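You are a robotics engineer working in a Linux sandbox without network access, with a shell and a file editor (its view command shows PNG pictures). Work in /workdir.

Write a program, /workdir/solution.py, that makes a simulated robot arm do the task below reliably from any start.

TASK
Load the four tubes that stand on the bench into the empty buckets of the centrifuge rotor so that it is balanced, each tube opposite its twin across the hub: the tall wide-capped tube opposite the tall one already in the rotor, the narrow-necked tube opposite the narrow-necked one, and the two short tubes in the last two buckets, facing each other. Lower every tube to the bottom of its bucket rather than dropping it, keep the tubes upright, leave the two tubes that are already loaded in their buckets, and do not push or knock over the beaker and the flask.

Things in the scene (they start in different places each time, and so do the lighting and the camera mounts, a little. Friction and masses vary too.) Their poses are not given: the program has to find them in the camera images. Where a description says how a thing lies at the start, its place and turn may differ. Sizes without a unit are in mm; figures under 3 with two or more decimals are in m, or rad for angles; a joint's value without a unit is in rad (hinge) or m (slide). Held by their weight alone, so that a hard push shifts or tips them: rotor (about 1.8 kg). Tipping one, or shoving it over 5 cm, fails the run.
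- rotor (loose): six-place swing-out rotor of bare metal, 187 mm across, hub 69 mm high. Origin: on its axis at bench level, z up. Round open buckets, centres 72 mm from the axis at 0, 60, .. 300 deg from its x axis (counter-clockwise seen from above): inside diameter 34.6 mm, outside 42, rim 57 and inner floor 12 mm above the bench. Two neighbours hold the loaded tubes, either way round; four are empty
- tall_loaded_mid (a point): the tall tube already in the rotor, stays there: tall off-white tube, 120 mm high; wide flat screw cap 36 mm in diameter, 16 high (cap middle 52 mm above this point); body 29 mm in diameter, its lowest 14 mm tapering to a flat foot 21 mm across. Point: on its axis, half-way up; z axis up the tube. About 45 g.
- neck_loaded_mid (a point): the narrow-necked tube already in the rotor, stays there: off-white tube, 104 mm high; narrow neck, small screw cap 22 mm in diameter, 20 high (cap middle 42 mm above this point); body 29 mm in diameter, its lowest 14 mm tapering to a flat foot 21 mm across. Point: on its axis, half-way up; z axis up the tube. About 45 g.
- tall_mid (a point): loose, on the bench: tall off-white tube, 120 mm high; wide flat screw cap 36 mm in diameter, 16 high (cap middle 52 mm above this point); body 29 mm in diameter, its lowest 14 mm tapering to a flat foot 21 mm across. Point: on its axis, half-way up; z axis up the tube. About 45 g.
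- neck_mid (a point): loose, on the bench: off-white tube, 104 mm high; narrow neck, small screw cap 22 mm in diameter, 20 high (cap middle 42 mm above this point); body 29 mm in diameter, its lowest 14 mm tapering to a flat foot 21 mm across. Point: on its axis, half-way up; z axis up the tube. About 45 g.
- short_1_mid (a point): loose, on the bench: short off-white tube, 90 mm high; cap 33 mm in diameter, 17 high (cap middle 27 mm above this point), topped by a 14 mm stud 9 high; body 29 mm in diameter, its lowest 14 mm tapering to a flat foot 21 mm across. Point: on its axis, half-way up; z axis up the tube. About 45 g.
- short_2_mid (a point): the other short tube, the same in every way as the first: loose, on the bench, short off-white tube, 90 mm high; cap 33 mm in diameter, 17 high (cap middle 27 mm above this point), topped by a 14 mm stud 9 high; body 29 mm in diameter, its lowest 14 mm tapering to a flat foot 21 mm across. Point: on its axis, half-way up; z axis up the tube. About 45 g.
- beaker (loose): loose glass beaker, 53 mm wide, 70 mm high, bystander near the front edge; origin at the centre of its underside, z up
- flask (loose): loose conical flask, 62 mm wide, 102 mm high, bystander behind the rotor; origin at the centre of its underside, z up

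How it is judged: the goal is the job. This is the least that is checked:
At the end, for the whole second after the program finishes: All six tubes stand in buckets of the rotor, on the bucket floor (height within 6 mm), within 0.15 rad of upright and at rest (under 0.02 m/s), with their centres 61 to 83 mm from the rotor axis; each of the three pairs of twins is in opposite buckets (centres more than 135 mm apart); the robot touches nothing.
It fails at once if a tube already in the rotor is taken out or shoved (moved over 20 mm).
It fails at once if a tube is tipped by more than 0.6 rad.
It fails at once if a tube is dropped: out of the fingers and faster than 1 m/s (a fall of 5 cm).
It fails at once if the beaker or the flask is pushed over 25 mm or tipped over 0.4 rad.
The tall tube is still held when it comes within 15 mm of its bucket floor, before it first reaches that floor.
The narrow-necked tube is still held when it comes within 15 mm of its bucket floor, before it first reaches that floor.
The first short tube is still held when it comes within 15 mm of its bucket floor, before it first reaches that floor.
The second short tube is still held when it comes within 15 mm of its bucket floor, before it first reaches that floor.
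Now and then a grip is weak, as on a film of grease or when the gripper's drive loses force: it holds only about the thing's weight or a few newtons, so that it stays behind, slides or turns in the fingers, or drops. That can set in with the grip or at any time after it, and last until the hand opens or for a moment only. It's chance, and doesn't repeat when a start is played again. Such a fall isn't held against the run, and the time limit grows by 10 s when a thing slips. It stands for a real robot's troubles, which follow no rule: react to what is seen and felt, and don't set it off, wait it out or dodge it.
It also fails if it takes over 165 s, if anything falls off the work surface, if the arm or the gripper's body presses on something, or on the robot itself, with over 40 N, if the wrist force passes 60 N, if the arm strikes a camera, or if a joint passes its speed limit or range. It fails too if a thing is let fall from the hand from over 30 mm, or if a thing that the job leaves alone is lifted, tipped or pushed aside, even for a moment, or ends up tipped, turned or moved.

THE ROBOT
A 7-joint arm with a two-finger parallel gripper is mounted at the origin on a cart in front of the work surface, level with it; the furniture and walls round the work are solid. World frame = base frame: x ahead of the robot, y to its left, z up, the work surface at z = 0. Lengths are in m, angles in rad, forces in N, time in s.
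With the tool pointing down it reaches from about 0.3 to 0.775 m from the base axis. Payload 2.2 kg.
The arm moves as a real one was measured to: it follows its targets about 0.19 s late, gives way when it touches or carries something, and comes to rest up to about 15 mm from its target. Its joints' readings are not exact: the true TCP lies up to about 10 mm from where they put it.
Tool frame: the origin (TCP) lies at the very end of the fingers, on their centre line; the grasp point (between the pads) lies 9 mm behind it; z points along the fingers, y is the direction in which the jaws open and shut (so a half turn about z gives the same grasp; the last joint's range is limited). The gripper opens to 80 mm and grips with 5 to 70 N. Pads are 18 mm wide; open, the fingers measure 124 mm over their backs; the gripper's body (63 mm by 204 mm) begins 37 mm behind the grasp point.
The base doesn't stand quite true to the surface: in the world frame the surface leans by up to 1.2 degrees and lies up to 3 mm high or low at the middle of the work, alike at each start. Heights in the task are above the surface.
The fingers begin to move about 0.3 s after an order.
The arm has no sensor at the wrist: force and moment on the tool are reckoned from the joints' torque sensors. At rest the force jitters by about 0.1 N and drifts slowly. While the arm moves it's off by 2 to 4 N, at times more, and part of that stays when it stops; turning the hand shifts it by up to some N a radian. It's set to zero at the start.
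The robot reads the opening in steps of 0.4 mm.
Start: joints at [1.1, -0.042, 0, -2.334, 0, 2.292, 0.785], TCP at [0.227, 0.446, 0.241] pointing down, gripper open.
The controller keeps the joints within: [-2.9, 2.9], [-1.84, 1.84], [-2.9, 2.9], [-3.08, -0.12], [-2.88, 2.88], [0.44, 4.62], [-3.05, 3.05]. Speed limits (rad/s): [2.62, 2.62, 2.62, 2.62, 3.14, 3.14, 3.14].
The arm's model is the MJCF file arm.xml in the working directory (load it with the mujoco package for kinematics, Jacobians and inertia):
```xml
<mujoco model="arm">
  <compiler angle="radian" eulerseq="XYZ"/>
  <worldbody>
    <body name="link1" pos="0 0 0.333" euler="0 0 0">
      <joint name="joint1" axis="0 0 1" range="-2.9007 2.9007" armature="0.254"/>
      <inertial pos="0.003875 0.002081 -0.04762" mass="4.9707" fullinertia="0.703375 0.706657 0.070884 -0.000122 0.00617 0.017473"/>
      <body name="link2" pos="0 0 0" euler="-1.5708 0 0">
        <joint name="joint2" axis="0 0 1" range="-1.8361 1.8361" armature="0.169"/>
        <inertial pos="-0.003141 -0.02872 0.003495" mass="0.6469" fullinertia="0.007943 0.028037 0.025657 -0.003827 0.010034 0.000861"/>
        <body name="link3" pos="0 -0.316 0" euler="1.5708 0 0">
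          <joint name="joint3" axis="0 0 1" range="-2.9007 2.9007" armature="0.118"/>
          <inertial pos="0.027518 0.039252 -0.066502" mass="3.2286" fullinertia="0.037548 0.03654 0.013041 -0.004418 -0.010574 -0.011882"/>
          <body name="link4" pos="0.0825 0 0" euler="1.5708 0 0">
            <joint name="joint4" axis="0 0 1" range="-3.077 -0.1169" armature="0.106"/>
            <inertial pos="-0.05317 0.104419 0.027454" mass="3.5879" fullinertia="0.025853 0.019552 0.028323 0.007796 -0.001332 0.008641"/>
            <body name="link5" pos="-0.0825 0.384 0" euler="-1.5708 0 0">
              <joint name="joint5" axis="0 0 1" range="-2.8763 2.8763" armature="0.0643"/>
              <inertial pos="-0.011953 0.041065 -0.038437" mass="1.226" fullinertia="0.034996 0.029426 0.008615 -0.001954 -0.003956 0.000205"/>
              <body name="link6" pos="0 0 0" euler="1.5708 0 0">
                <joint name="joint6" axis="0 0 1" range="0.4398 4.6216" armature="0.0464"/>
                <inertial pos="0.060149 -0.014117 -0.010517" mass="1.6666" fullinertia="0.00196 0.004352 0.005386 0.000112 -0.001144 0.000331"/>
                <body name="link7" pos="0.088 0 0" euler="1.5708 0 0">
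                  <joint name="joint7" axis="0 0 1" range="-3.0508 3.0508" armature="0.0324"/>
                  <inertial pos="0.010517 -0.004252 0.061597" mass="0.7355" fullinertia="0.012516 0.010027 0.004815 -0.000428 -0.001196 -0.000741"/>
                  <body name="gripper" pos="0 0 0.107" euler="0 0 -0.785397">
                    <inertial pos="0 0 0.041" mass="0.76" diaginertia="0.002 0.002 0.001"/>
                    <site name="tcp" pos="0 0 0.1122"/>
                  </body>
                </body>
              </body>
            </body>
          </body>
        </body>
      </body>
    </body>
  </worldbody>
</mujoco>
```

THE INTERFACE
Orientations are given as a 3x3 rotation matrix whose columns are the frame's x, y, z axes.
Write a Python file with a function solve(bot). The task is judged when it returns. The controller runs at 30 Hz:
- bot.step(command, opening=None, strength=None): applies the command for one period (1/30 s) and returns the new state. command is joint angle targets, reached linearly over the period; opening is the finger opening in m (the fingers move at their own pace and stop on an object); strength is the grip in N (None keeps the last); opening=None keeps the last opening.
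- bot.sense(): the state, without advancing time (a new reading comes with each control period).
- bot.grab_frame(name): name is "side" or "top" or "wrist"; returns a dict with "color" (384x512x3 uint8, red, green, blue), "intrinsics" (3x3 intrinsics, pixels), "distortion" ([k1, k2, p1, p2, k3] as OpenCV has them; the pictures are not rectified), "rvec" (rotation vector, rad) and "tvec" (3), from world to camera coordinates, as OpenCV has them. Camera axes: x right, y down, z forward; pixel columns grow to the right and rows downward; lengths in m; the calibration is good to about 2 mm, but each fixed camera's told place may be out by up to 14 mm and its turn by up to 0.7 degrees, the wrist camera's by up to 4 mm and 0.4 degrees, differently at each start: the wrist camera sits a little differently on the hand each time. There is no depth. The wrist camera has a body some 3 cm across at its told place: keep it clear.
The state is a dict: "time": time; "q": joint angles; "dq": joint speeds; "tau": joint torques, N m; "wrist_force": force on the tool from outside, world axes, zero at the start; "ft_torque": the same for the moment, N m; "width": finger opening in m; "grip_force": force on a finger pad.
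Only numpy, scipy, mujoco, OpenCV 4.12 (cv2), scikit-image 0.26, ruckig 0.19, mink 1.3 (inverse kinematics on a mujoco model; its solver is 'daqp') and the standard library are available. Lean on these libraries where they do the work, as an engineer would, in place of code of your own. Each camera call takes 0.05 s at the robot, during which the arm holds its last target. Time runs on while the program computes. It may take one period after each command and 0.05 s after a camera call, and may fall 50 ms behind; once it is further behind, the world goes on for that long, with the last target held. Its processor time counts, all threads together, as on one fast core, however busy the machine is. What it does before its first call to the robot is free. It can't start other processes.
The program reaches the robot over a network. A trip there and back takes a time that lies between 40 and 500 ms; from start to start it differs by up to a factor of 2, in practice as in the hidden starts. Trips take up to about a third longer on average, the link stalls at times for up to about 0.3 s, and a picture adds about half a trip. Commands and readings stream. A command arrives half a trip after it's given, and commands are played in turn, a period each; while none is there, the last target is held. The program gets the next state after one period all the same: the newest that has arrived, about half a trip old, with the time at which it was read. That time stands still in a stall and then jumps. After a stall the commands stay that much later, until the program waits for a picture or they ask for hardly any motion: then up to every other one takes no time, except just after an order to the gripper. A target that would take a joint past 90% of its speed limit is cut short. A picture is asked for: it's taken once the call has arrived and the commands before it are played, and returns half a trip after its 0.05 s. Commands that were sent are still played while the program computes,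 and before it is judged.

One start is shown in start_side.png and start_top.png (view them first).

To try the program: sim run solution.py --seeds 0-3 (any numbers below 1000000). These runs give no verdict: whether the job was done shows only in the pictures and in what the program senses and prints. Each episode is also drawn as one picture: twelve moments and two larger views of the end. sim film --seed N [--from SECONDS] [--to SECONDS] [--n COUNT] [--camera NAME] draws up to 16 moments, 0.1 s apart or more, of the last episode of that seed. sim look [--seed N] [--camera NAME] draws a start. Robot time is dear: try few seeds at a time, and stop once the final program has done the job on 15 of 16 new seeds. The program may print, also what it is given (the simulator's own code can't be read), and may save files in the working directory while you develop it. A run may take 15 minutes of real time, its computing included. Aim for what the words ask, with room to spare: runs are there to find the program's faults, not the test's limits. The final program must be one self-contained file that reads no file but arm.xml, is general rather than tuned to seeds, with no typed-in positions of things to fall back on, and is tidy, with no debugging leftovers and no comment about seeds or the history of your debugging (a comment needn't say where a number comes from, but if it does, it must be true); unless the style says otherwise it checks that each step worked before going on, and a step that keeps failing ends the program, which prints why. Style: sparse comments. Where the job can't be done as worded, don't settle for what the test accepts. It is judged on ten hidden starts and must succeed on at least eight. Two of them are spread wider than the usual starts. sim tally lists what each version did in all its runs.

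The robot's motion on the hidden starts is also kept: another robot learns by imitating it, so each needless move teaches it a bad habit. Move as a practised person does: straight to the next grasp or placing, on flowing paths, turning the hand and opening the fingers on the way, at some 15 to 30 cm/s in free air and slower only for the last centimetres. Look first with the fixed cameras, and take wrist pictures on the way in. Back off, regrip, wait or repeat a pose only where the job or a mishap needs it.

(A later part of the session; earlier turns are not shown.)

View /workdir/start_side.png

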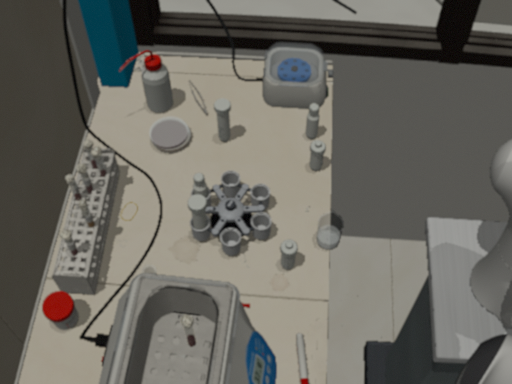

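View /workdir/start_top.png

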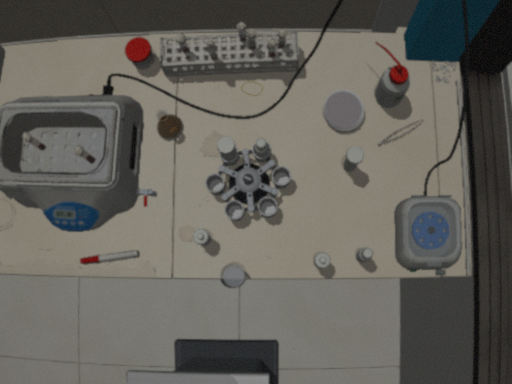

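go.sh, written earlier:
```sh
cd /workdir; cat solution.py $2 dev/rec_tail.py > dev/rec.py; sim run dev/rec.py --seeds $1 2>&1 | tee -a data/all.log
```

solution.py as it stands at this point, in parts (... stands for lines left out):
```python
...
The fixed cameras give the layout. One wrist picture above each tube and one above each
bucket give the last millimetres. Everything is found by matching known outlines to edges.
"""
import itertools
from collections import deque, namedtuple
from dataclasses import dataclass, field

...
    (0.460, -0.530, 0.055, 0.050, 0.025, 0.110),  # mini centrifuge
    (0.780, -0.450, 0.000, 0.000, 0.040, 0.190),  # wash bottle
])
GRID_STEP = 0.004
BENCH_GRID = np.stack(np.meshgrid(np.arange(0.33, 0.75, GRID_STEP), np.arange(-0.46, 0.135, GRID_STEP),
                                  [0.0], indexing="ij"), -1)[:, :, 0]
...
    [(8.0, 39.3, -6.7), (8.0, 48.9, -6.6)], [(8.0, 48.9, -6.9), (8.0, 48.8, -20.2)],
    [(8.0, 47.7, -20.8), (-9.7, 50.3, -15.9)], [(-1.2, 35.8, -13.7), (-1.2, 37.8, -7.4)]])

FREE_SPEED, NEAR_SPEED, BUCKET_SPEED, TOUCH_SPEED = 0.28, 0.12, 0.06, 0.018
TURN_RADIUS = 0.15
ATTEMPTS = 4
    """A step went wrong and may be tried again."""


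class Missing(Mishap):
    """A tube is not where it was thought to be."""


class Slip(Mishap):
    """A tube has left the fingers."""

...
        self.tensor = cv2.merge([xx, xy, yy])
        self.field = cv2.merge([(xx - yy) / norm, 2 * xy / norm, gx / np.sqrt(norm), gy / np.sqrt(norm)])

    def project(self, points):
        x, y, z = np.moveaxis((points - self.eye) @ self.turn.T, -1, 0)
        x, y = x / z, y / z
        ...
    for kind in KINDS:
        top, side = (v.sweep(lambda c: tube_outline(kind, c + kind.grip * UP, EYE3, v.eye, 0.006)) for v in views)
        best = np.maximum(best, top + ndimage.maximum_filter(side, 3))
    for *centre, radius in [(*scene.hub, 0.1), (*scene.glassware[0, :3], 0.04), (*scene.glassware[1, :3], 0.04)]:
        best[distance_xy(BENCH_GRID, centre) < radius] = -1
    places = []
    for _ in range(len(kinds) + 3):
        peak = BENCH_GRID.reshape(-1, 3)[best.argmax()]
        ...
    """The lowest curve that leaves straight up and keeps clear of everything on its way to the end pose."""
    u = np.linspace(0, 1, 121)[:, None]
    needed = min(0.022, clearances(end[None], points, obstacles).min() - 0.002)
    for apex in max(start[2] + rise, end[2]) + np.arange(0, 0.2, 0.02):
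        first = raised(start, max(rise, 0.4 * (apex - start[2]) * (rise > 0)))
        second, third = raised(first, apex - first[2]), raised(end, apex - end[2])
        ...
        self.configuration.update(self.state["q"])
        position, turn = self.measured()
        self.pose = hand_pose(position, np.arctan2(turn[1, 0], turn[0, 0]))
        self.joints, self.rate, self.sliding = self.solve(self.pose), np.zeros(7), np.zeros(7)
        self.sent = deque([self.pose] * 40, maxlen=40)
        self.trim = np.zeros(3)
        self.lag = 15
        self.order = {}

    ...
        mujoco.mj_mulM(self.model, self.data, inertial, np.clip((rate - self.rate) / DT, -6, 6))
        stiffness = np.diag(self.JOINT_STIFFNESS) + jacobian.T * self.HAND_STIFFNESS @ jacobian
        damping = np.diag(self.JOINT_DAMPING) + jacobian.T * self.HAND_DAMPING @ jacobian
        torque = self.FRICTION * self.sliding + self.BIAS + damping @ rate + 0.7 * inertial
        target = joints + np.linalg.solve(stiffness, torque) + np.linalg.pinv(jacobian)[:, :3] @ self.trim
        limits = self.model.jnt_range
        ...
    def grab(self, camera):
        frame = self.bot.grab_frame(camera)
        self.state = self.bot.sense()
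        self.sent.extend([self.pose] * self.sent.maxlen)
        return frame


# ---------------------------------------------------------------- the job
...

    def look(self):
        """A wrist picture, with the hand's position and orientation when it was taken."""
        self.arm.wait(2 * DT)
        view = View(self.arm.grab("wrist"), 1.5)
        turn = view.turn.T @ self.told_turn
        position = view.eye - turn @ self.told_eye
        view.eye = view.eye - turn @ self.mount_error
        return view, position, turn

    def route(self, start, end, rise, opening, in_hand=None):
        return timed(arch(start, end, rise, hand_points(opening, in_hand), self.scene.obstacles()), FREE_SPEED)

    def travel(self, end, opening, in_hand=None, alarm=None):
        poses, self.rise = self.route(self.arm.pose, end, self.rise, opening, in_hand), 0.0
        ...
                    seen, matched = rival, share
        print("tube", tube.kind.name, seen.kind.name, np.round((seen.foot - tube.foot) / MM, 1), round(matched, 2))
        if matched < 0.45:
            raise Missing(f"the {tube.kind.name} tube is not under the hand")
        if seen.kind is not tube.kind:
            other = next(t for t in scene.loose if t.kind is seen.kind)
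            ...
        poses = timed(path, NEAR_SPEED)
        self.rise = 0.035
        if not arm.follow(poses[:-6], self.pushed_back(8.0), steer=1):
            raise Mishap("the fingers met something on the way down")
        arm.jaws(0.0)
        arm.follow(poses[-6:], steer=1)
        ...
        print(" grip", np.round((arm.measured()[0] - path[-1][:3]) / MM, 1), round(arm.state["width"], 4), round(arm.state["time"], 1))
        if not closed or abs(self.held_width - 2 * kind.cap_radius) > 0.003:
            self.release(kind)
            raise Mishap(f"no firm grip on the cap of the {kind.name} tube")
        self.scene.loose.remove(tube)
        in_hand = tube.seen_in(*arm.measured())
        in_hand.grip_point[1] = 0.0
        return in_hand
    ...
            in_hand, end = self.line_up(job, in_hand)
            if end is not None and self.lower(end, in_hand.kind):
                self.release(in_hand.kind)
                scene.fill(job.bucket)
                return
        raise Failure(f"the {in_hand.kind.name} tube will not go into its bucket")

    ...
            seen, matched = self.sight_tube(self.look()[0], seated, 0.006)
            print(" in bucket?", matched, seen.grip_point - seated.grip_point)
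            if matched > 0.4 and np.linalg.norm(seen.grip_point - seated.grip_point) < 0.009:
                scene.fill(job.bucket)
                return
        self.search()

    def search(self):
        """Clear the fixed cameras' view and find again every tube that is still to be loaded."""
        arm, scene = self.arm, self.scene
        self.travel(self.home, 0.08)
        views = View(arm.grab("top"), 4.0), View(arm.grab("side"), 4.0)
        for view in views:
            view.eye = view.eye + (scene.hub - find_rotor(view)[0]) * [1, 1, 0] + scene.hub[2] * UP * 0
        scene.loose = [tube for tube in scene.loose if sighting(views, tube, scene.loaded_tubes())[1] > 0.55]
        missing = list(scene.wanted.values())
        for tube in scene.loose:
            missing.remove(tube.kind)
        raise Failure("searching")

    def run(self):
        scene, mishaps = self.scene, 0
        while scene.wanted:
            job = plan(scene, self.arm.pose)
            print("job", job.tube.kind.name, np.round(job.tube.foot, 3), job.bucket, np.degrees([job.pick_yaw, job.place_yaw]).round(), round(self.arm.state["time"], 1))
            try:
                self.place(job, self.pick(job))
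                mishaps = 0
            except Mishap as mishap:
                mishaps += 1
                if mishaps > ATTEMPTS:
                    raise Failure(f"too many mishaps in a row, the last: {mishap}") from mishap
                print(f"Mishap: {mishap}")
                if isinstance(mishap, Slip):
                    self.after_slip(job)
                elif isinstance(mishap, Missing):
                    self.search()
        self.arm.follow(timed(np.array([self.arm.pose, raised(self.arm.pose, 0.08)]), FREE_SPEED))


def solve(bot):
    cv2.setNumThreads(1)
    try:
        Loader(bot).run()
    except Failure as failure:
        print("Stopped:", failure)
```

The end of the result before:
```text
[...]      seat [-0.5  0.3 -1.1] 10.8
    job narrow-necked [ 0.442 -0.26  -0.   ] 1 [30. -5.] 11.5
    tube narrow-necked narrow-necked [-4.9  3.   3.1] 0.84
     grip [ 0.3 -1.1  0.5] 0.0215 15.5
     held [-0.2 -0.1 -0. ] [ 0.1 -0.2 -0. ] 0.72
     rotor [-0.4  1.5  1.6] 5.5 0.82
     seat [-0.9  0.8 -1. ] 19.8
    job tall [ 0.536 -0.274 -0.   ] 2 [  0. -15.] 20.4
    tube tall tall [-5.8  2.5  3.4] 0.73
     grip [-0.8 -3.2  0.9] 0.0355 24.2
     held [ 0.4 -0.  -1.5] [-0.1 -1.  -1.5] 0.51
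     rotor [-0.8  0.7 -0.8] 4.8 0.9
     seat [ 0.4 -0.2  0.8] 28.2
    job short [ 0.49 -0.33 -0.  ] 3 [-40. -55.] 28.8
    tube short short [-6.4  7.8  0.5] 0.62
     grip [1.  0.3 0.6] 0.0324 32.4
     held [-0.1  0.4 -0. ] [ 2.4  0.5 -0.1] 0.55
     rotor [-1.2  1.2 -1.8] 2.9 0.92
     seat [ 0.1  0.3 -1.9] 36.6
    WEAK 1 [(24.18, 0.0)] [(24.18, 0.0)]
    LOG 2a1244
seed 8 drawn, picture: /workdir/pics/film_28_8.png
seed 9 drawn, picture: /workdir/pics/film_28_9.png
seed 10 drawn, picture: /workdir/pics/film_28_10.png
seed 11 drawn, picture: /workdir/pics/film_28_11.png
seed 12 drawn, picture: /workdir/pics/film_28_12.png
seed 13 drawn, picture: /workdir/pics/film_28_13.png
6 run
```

```bash
cd /workdir; python dev/show.py 2a1244; cp /tmp/m.png /tmp/m2.png; python dev/show.py ef9b40
```

View /tmp/p.png

View /tmp/m2.png

```text
lag 11
lag 15
```

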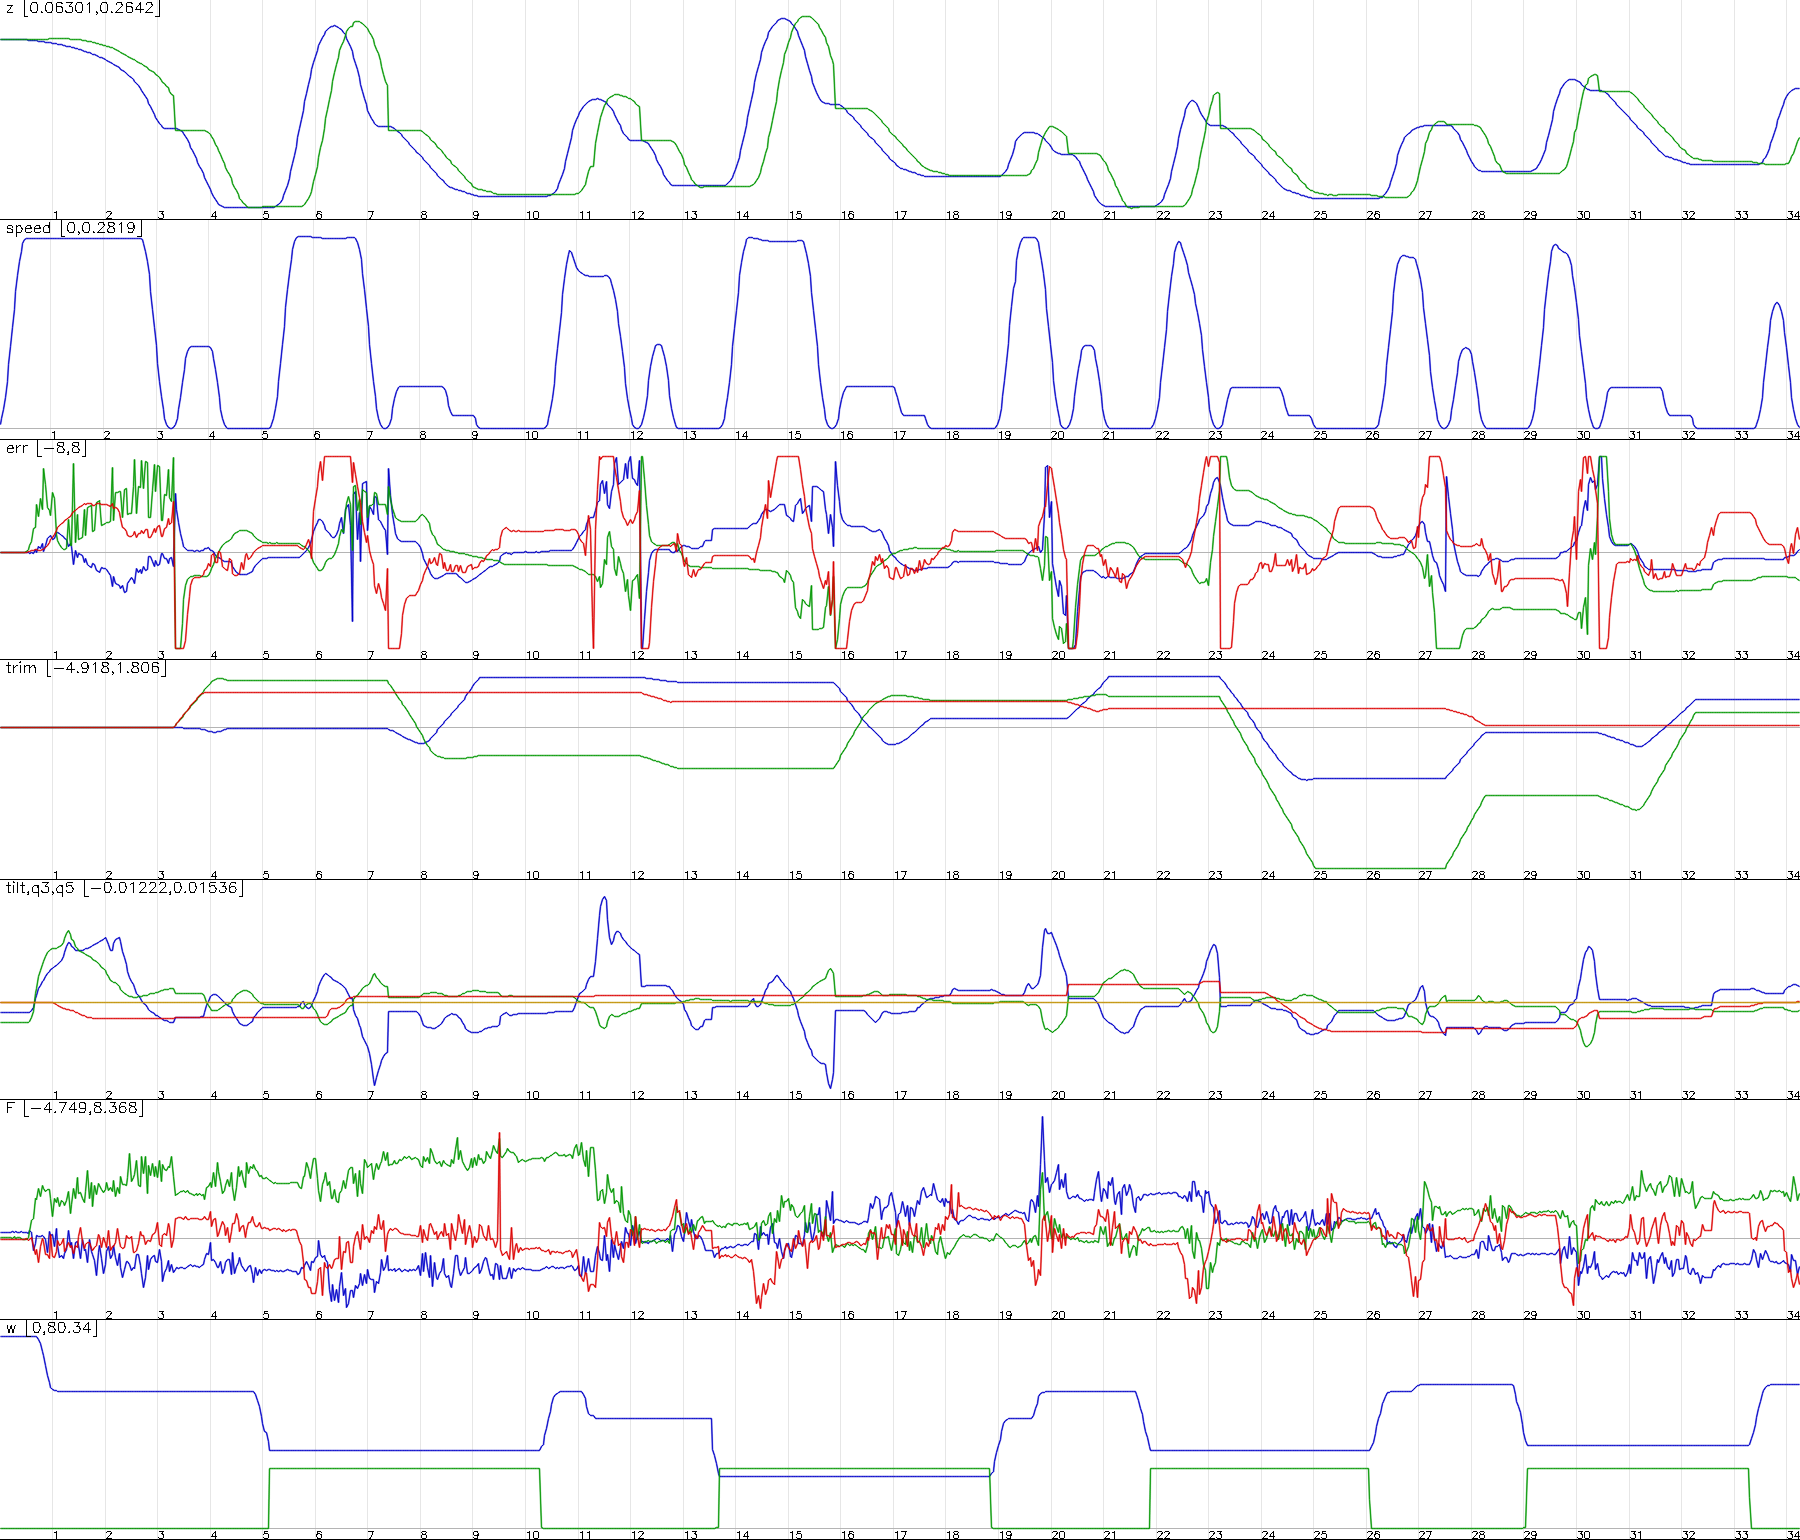

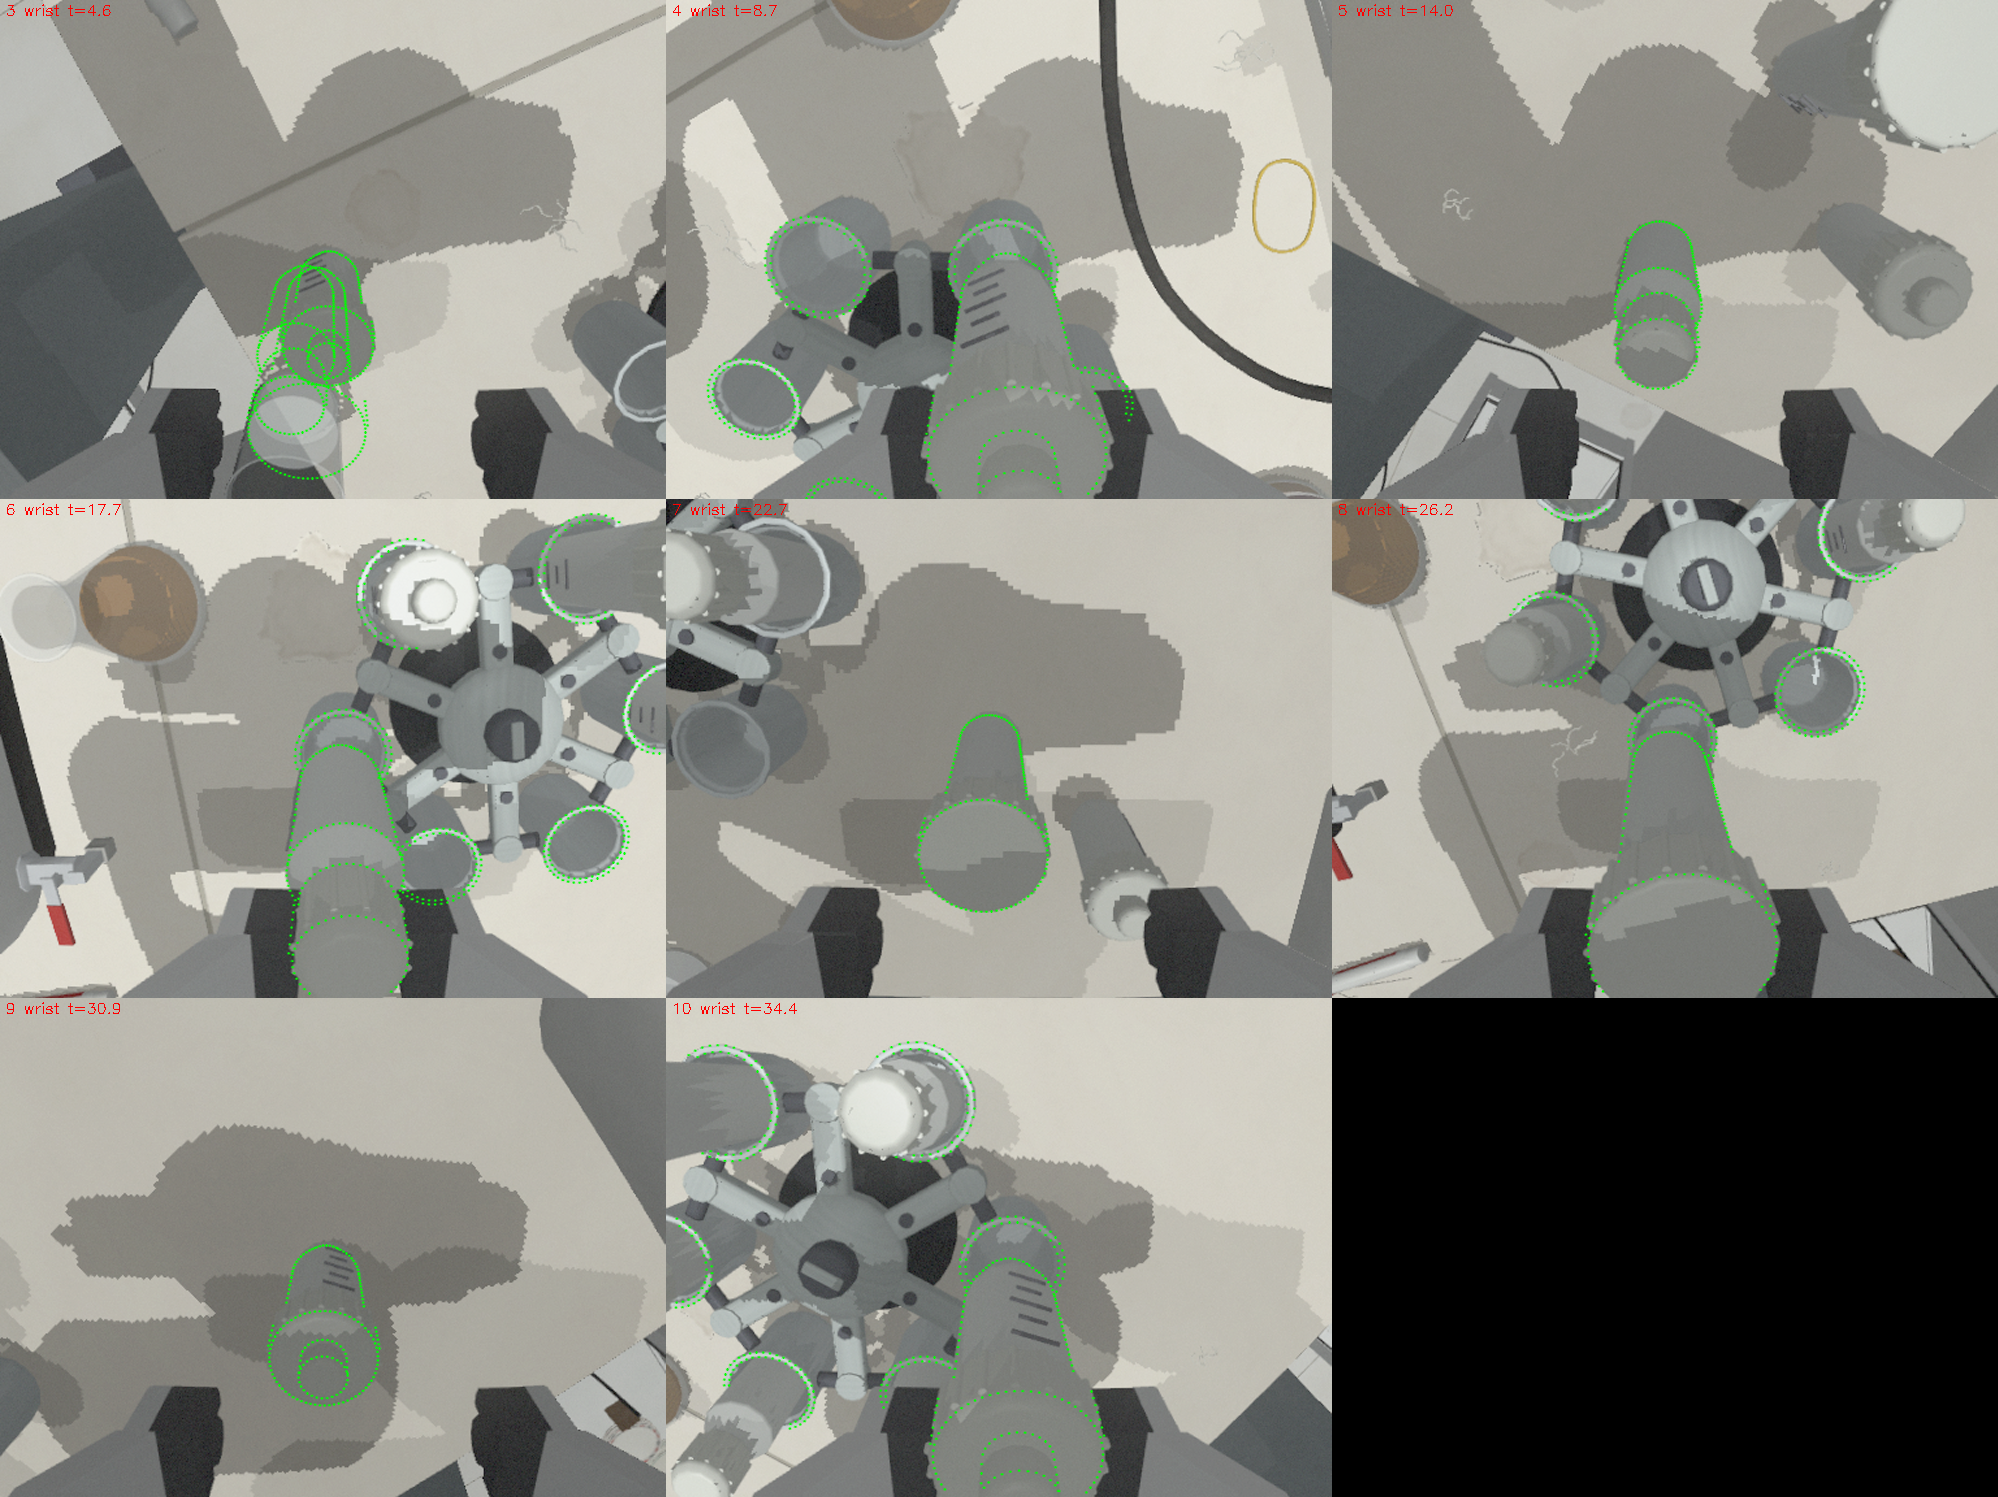

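```bash
cd /workdir; python - <<'E'
s=open('solution.py').read()
def rep(a,b):
    global s
    assert s.count(a)==1,(s.count(a),a); s=s.replace(a,b)
rep('''        self.sent.extend([self.pose] * self.sent.maxlen)
        return frame
''','''        self.start_afresh()
        return frame

    def start_afresh(self):
        """Go on from where the hand came to rest, so that friction is fought in the right direction."""
        self.pose = np.r_[self.measured()[0], self.pose[3:]]
        self.joints, self.rate, self.sliding, self.trim = self.solve(self.pose), np.zeros(7), np.zeros(7), np.zeros(3)
        self.sent = deque([self.pose] * 40, maxlen=40)
''')
rep('''        self.joints, self.rate, self.sliding = self.solve(self.pose), np.zeros(7), np.zeros(7)
        self.sent = deque([self.pose] * 40, maxlen=40)
        self.trim = np.zeros(3)
''','''        self.start_afresh()
''')
rep("0.7 * inertial","0.9 * inertial")
rep("max(start[2] + rise, end[2]) + np.arange","max(start[2] + rise + 0.02 * (rise > 0), end[2]) + np.arange")
rep('''    def route(self, start, end, rise, opening, in_hand=None):
        return timed(arch(start, end, rise, hand_points(opening, in_hand), self.scene.obstacles()), FREE_SPEED)
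''','''    def route(self, start, end, rise, opening, in_hand=None, speed=FREE_SPEED):
        poses = timed(arch(start, end, rise, hand_points(opening, in_hand), self.scene.obstacles()), speed)
        return ndimage.uniform_filter1d(np.vstack([start, poses, end, end]), 5, axis=0, mode="nearest")
''')
rep("self.arm.wait(2 * DT)\n        view","self.arm.wait(DT)\n        view")
rep('''    for *centre, radius in [(*scene.hub, 0.1), (*scene.glassware[0, :3], 0.04), (*scene.glassware[1, :3], 0.04)]:
        best[distance_xy(BENCH_GRID, centre) < radius] = -1
''','''    best[distance_xy(BENCH_GRID, scene.hub) < 0.1] = -1
    for taken in [*scene.glassware[:, :3], *(tube.grip_point for tube in scene.loose)]:
        best[distance_xy(BENCH_GRID, taken) < 0.04] = -1
''')
a=s.index("    def search(self):\n        \"\"\"Clear");b=s.index("    def run(self):")
s=s[:a]+'''    def search(self):
        """Clear the fixed cameras' view and find again every tube that is still to be loaded."""
        arm, scene = self.arm, self.scene
        self.travel(self.home, 0.08)
        views = View(arm.grab("top"), 4.0), View(arm.grab("side"), 4.0)
        for view in views:
            view.eye = view.eye + (scene.hub - find_rotor(view)[0]) * [1, 1, 0]
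        scene.loose = [tube for tube in scene.loose if sighting(views, tube, scene.loaded_tubes())[1] > 0.55]
        missing = list(scene.wanted.values())
        for tube in scene.loose:
            missing.remove(tube.kind)
        for kind in missing:
            self.find_again(views, kind)
        for tube in [tube for tube in scene.loose if not tube.upright]:
            self.stand_up(tube)

    def find_again(self, views, kind):
        scene = self.scene
        in_bucket, index = max((bucket_score(scene, views, k, kind), k) for k in scene.wanted)
        standing, standing_score = find_standing(scene, views, [kind])[0]
        changes = [view.without(before) for view, before in zip(views, self.first_views)]
        fallen, fallen_score = find_lying(scene, changes, kind)
        print(" again", in_bucket, standing_score, fallen_score, fallen.grip_point, fallen.turn[:, 2])
        if in_bucket > max(0.7, standing_score):
            if scene.wanted[index] is not kind:
                raise Failure(f"the {kind.name} tube has fallen into another tube's bucket")
            scene.fill(index)
        elif standing_score > max(0.6, fallen_score + 0.2):
            scene.loose.append(standing)
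        elif fallen_score > 0.28:
            scene.loose.append(fallen)
        else:
            raise Failure(f"the {kind.name} tube is nowhere on the open bench")

    def stand_up(self, tube):
        """Take a fallen tube by its cap with the hand slanted, and slant the other way to stand it on the bench."""
        arm, scene, kind = self.arm, self.scene, tube.kind
        opening = open_width(kind)
        print(f"The {kind.name} tube has fallen over: standing it up")
        yaw = self.slanted_grips(tube)[0][3]
        middle = tube.foot + kind.height / 2 * tube.turn[:, 2]
        arm.jaws(opening)
        self.travel(hand_pose(np.r_[middle[:2], 0.16], np.clip(yaw, -1.8, 2.8)), opening)
        view = self.look()[0]
        heading = np.arctan2(tube.turn[1, 2], tube.turn[0, 2])
        seen, matched = max((self.sight_tube(view, lying(kind, np.r_[middle[:2], scene.hub[2]], heading + turn), 0.024)
                             for turn in np.add.outer([0, np.pi], [-0.1, 0, 0.1]).ravel()), key=lambda found: found[1])
        print(" lying", seen.grip_point - tube.grip_point, seen.turn[:, 2], matched)
        if matched < 0.4:
            scene.loose.remove(tube)
            raise Missing(f"the fallen {kind.name} tube is not under the hand")
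        tube.grip_point, tube.turn = seen.grip_point, seen.turn
        approach, grip, swing, stand, leave = self.plan_standing_up(tube)
        print(" plan", grip, stand)
        arm.follow(approach)
        in_hand = self.take(tube, descent(arm.pose, grip, 0.01))
        arm.follow(swing, self.emptied)
        self.check_held(kind)
        arm.follow(timed(descent(arm.pose, raised(stand, -0.004), 0.01), 0.04), self.emptied, steer=np.array([1, 1, 0]))
        arm.wait(arm.lag * DT)
        self.check_held(kind)
        position, turn = arm.measured()
        print(" stood", position - stand[:3], turn @ in_hand.turn[:, 2])
        self.release(kind)
        scene.loose.append(Tube(kind, position + turn @ in_hand.grip_point))
        arm.follow(timed(np.array([arm.pose, leave[0]]), NEAR_SPEED))
        arm.follow(leave)
        self.rise = 0.0

    def slanted_grips(self, tube):
        """Poses for gripping a fallen tube that leave room for the hand, the roomiest first."""
        heading = np.arctan2(tube.turn[1, 2], tube.turn[0, 2])
        grips = np.array([slanted_pose(tube.grip_point + 0.002 * UP, (heading + turn + 2.4) % (2 * np.pi) - 2.4, side * slant)
                          for slant in (0.75, 0.55, 0.95, 0.35) for turn, side in ((np.pi, 1), (0, -1))])
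        others = np.vstack([self.scene.fixtures(), *(t.obstacle() for t in self.scene.loose if t is not tube)])
        room = np.minimum(clearances(grips, hand_points(open_width(tube.kind)), others).min(1), 0.015)
        if room.max() < 0:
            raise Failure(f"the fallen {tube.kind.name} tube lies where the hand cannot get at it")
        return [grips[k] for k in np.argsort(-room, kind="stable") if room[k] >= 0]

    def plan_standing_up(self, tube):
        arm, scene, kind = self.arm, self.scene, tube.kind
        opening = open_width(kind)
        scene.loose.remove(tube)
        obstacles = scene.obstacles()
        cells = BENCH_GRID[22:75:8, 20:120:8].reshape(-1, 3) + scene.hub[2] * UP
        cells = cells[gaps_to(cells, obstacles).min(1) > 0.05]
        for grip in self.slanted_grips(tube):
            in_hand = tube.seen_in(grip[:3], hand_turn(grip))
            slant = np.arctan2(in_hand.turn[0, 2], -in_hand.turn[2, 2])
            above = raised(grip, 0.06)
            approach = self.route(arm.pose, above, 0.0, opening, speed=SLANT_SPEED)
            down = timed(np.array([above, grip]), NEAR_SPEED)
            if arm.room_along(np.vstack([approach, down]), np.vstack([obstacles, BENCH])) < 0:
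                continue
            stands = np.array([slanted_pose(cell + kind.grip * UP, yaw, slant) for cell in cells for yaw in YAWS[::6]])
            stands[:, :3] += hand_turn(stands) @ (-GRASP_DEPTH * UP - in_hand.grip_point)
            stands = stands[clearances(stands, hand_points(opening), obstacles).min(1) > 0.02]
            effort = distance_xy(stands[:, :3], grip[:3]) + TURN_RADIUS * np.abs(stands[:, 3] - grip[3])
            for stand in stands[np.argsort(effort)][:36:3]:
                swing = self.route(grip, raised(stand, 0.03), kind.grip + 0.01, opening, in_hand, SLANT_SPEED)
                upright = hand_pose(stand[:3] + 0.09 * UP, stand[3])
                leave = self.route(raised(stand, 0.04), upright, 0.0, opening, speed=SLANT_SPEED)
                whole = np.vstack([approach, down, swing, timed(np.array([swing[-1], stand, leave[0]]), NEAR_SPEED), leave])
                if arm.room_along(whole, np.vstack([obstacles, BENCH])) > 0:
                    scene.loose.append(tube)
                    return approach, grip, swing, stand, leave
        raise Failure(f"the arm has no room to stand the fallen {kind.name} tube up")

'''+s[b:]
a=s.index("    def run(self):");b=s.index("def solve(bot)")
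s=s[:a]+'''    def run(self):
        scene, mishaps = self.scene, 0
        while scene.wanted:
            job = None
            try:
                if len(scene.loose) < len(scene.wanted) or not all(tube.upright for tube in scene.loose):
                    self.search()
                    continue
                job = plan(scene, self.arm.pose)
                print("job", job.tube.kind.name, np.round(job.tube.foot, 3), job.bucket, np.degrees([job.pick_yaw, job.place_yaw]).round(), round(self.arm.state["time"], 1))
                self.place(job, self.pick(job))
                mishaps = 0
            except Mishap as mishap:
                mishaps += 1
                if mishaps > ATTEMPTS:
                    raise Failure(f"too many mishaps in a row, the last: {mishap}") from mishap
                print(f"Mishap: {mishap}")
                if job and isinstance(mishap, Slip):
                    self.after_slip(job)
        if self.rise:
            self.arm.follow(timed(np.array([self.arm.pose, raised(self.arm.pose, 0.08)]), FREE_SPEED))


'''+s[b:]
rep('''                scene.fill(job.bucket)
                return
        self.search()
''','''                scene.fill(job.bucket)
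''')
rep('''            raise Missing(f"the {tube.kind.name} tube is not under''','''            scene.loose.remove(tube)
            raise Missing(f"the {tube.kind.name} tube is not under''')
s=s.replace("raise Missing(","raise Mishap(")
rep('''class Missing(Mishap):
    """A tube is not where it was thought to be."""


''','')
rep('''        self.travel(self.home, 0.08)
''','''        arm.jaws(0.08)
        self.travel(self.home, 0.08)
''')
rep('''    def project(self, points):''','''    def without(self, earlier):
        """This view less the edges that the same camera showed before."""
        view = copy.copy(self)
        view.field = self.field - earlier.field
        return view

    def project(self, points):''')
rep("import itertools\n","import copy\nimport itertools\n")
rep("GRID_STEP = 0.004","BENCH = (0.65, 0.0, 0.3, 0.7, 0.0, 0.0)\nGRID_STEP = 0.004")
rep("FREE_SPEED, NEAR_SPEED, BUCKET_SPEED, TOUCH_SPEED = 0.28, 0.12,","FREE_SPEED, SLANT_SPEED, NEAR_SPEED, BUCKET_SPEED, TOUCH_SPEED = 0.28, 0.17, 0.12,")
open('solution.py','w').write(s)
E
cat > dev/drop.py <<'E'


# test only: let go of the first tube part-way through its carry
_carry = Loader.carry
DROP_STEP = 22
def carry(self, end, in_hand, done=[]):
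    if done: return _carry(self, end, in_hand)
    done.append(1); arm = self.arm; step = arm.step; n = [0]
    def st(*a, **k):
        n[0] += 1
        if n[0] == DROP_STEP - 9: arm.jaws(self.held_width + .006)
        if n[0] == DROP_STEP - 3: arm.jaws(0.0)
        step(*a, **k)
    arm.step = st
    try: _carry(self, end, in_hand)
    finally: del arm.step
Loader.carry = carry
E
bash dev/go.sh 14-15 dev/drop.py
```

```text
seed 14: ran (18.44 s, 2.55 s of it while the program computed)
  peaks (forces smoothed over 0.04 s; joint_speed as a share of its limit): {'wrist_N': 3.46, 'joint_speed': 0.47}
  printed:
    job short [ 0.472 -0.002  0.   ] 1 [70. 35.] 1.1
    tube short short [  4.7 -25.8   3.2] 0.56
     grip [ 0.4 -0.7  0. ] 0.0324 6.4
    Mishap: the short tube slipped out of the fingers
     again 0.3327745124697685 0.4384629651904106 0.3988635987043381 [ 0.43717541 -0.01173965  0.01677972] [ 0.89136184 -0.45152511  0.03998933]
    The short tube has fallen over: standing it up
     lying [-5.43660881e-02  3.21822420e-02  8.55065139e-05] [-0.90094654  0.43208438  0.03998022] 0.6160337552742616
    Stopped: the arm has no room to stand the fallen short tube up
    WEAK 2 [(6.28, 0.2), (6.31, 0.0)] [(6.28, 0.2), (6.31, 0.0)]
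    LOG f726c9
seed 15: ran (16.7 s, 2.17 s of it while the program computed)
  peaks (forces smoothed over 0.04 s; joint_speed as a share of its limit): {'wrist_N': 2.96, 'joint_speed': 0.29}
  printed:
    job short [ 0.53 -0.29  0.  ] 5 [  0. -15.] 1.3
    tube short short [ -6.2 -17.3   1.9] 0.85
     grip [-0.3 -0.4  0.2] 0.0324 7.7
    Mishap: the short tube slipped out of the fingers
     again 0.5321129858493805 0.36973319947719574 0.5227477550506592 [ 0.61452739 -0.20246226  0.01677972] [0.55874561 0.82837443 0.03998933]
    The short tube has fallen over: standing it up
    Stopped: the fallen short tube lies where the hand cannot get at it
    LOG a73629
seed 14 drawn, picture: /workdir/pics/film_30_14.png
seed 15 drawn, picture: /workdir/pics/film_30_15.png
2 run
```

View /workdir/pics/film_30_14.png

View /workdir/pics/film_30_15.png

```bash
cd /workdir; python dev/show.py f726c9
```

View /tmp/m.png

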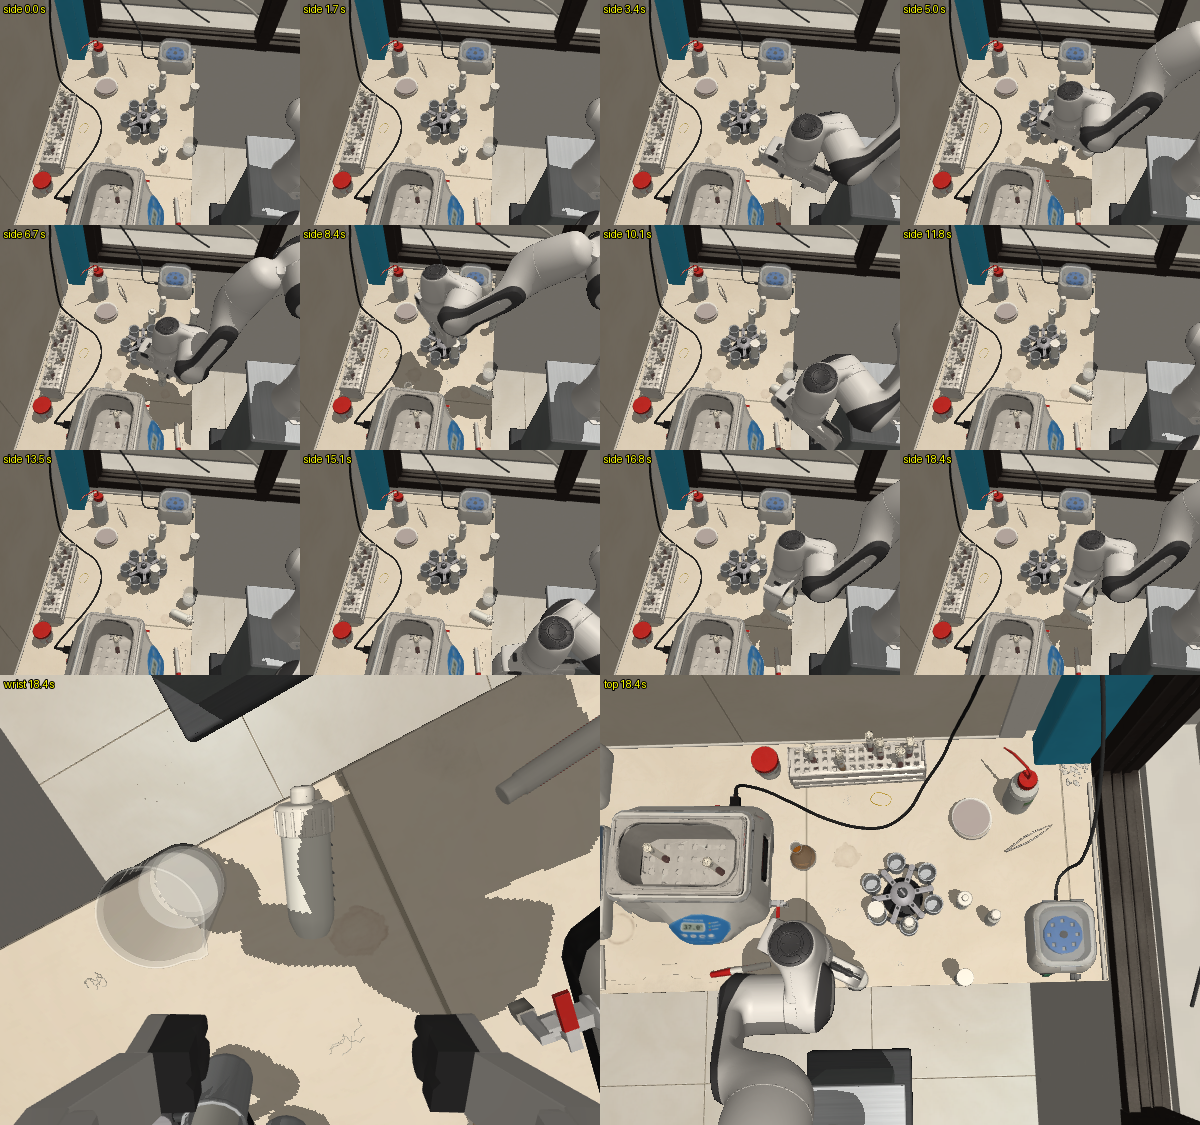

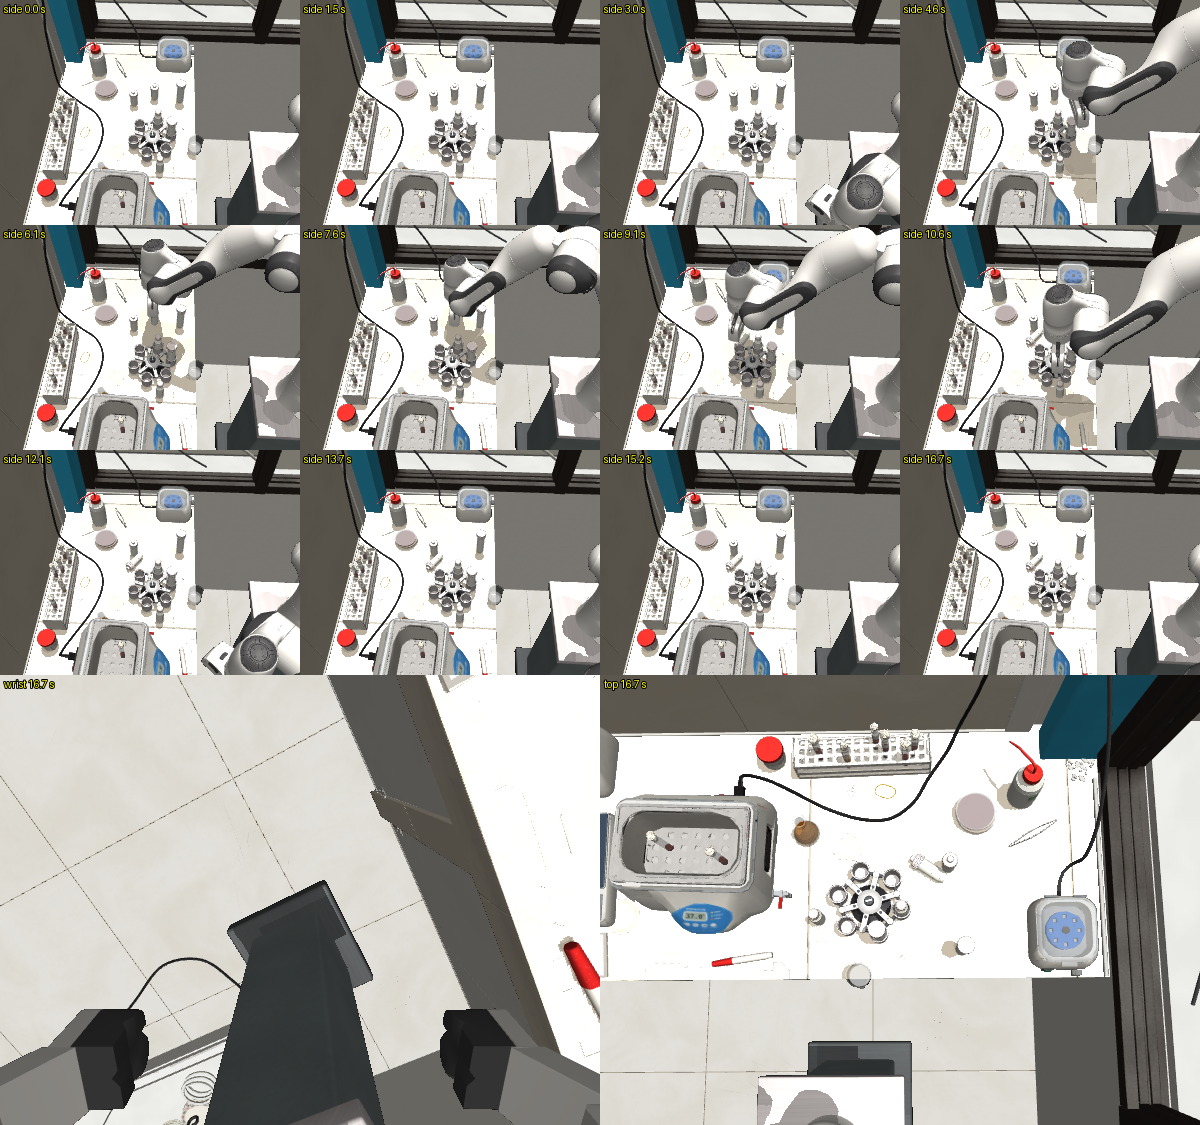

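```text
lag 11
```

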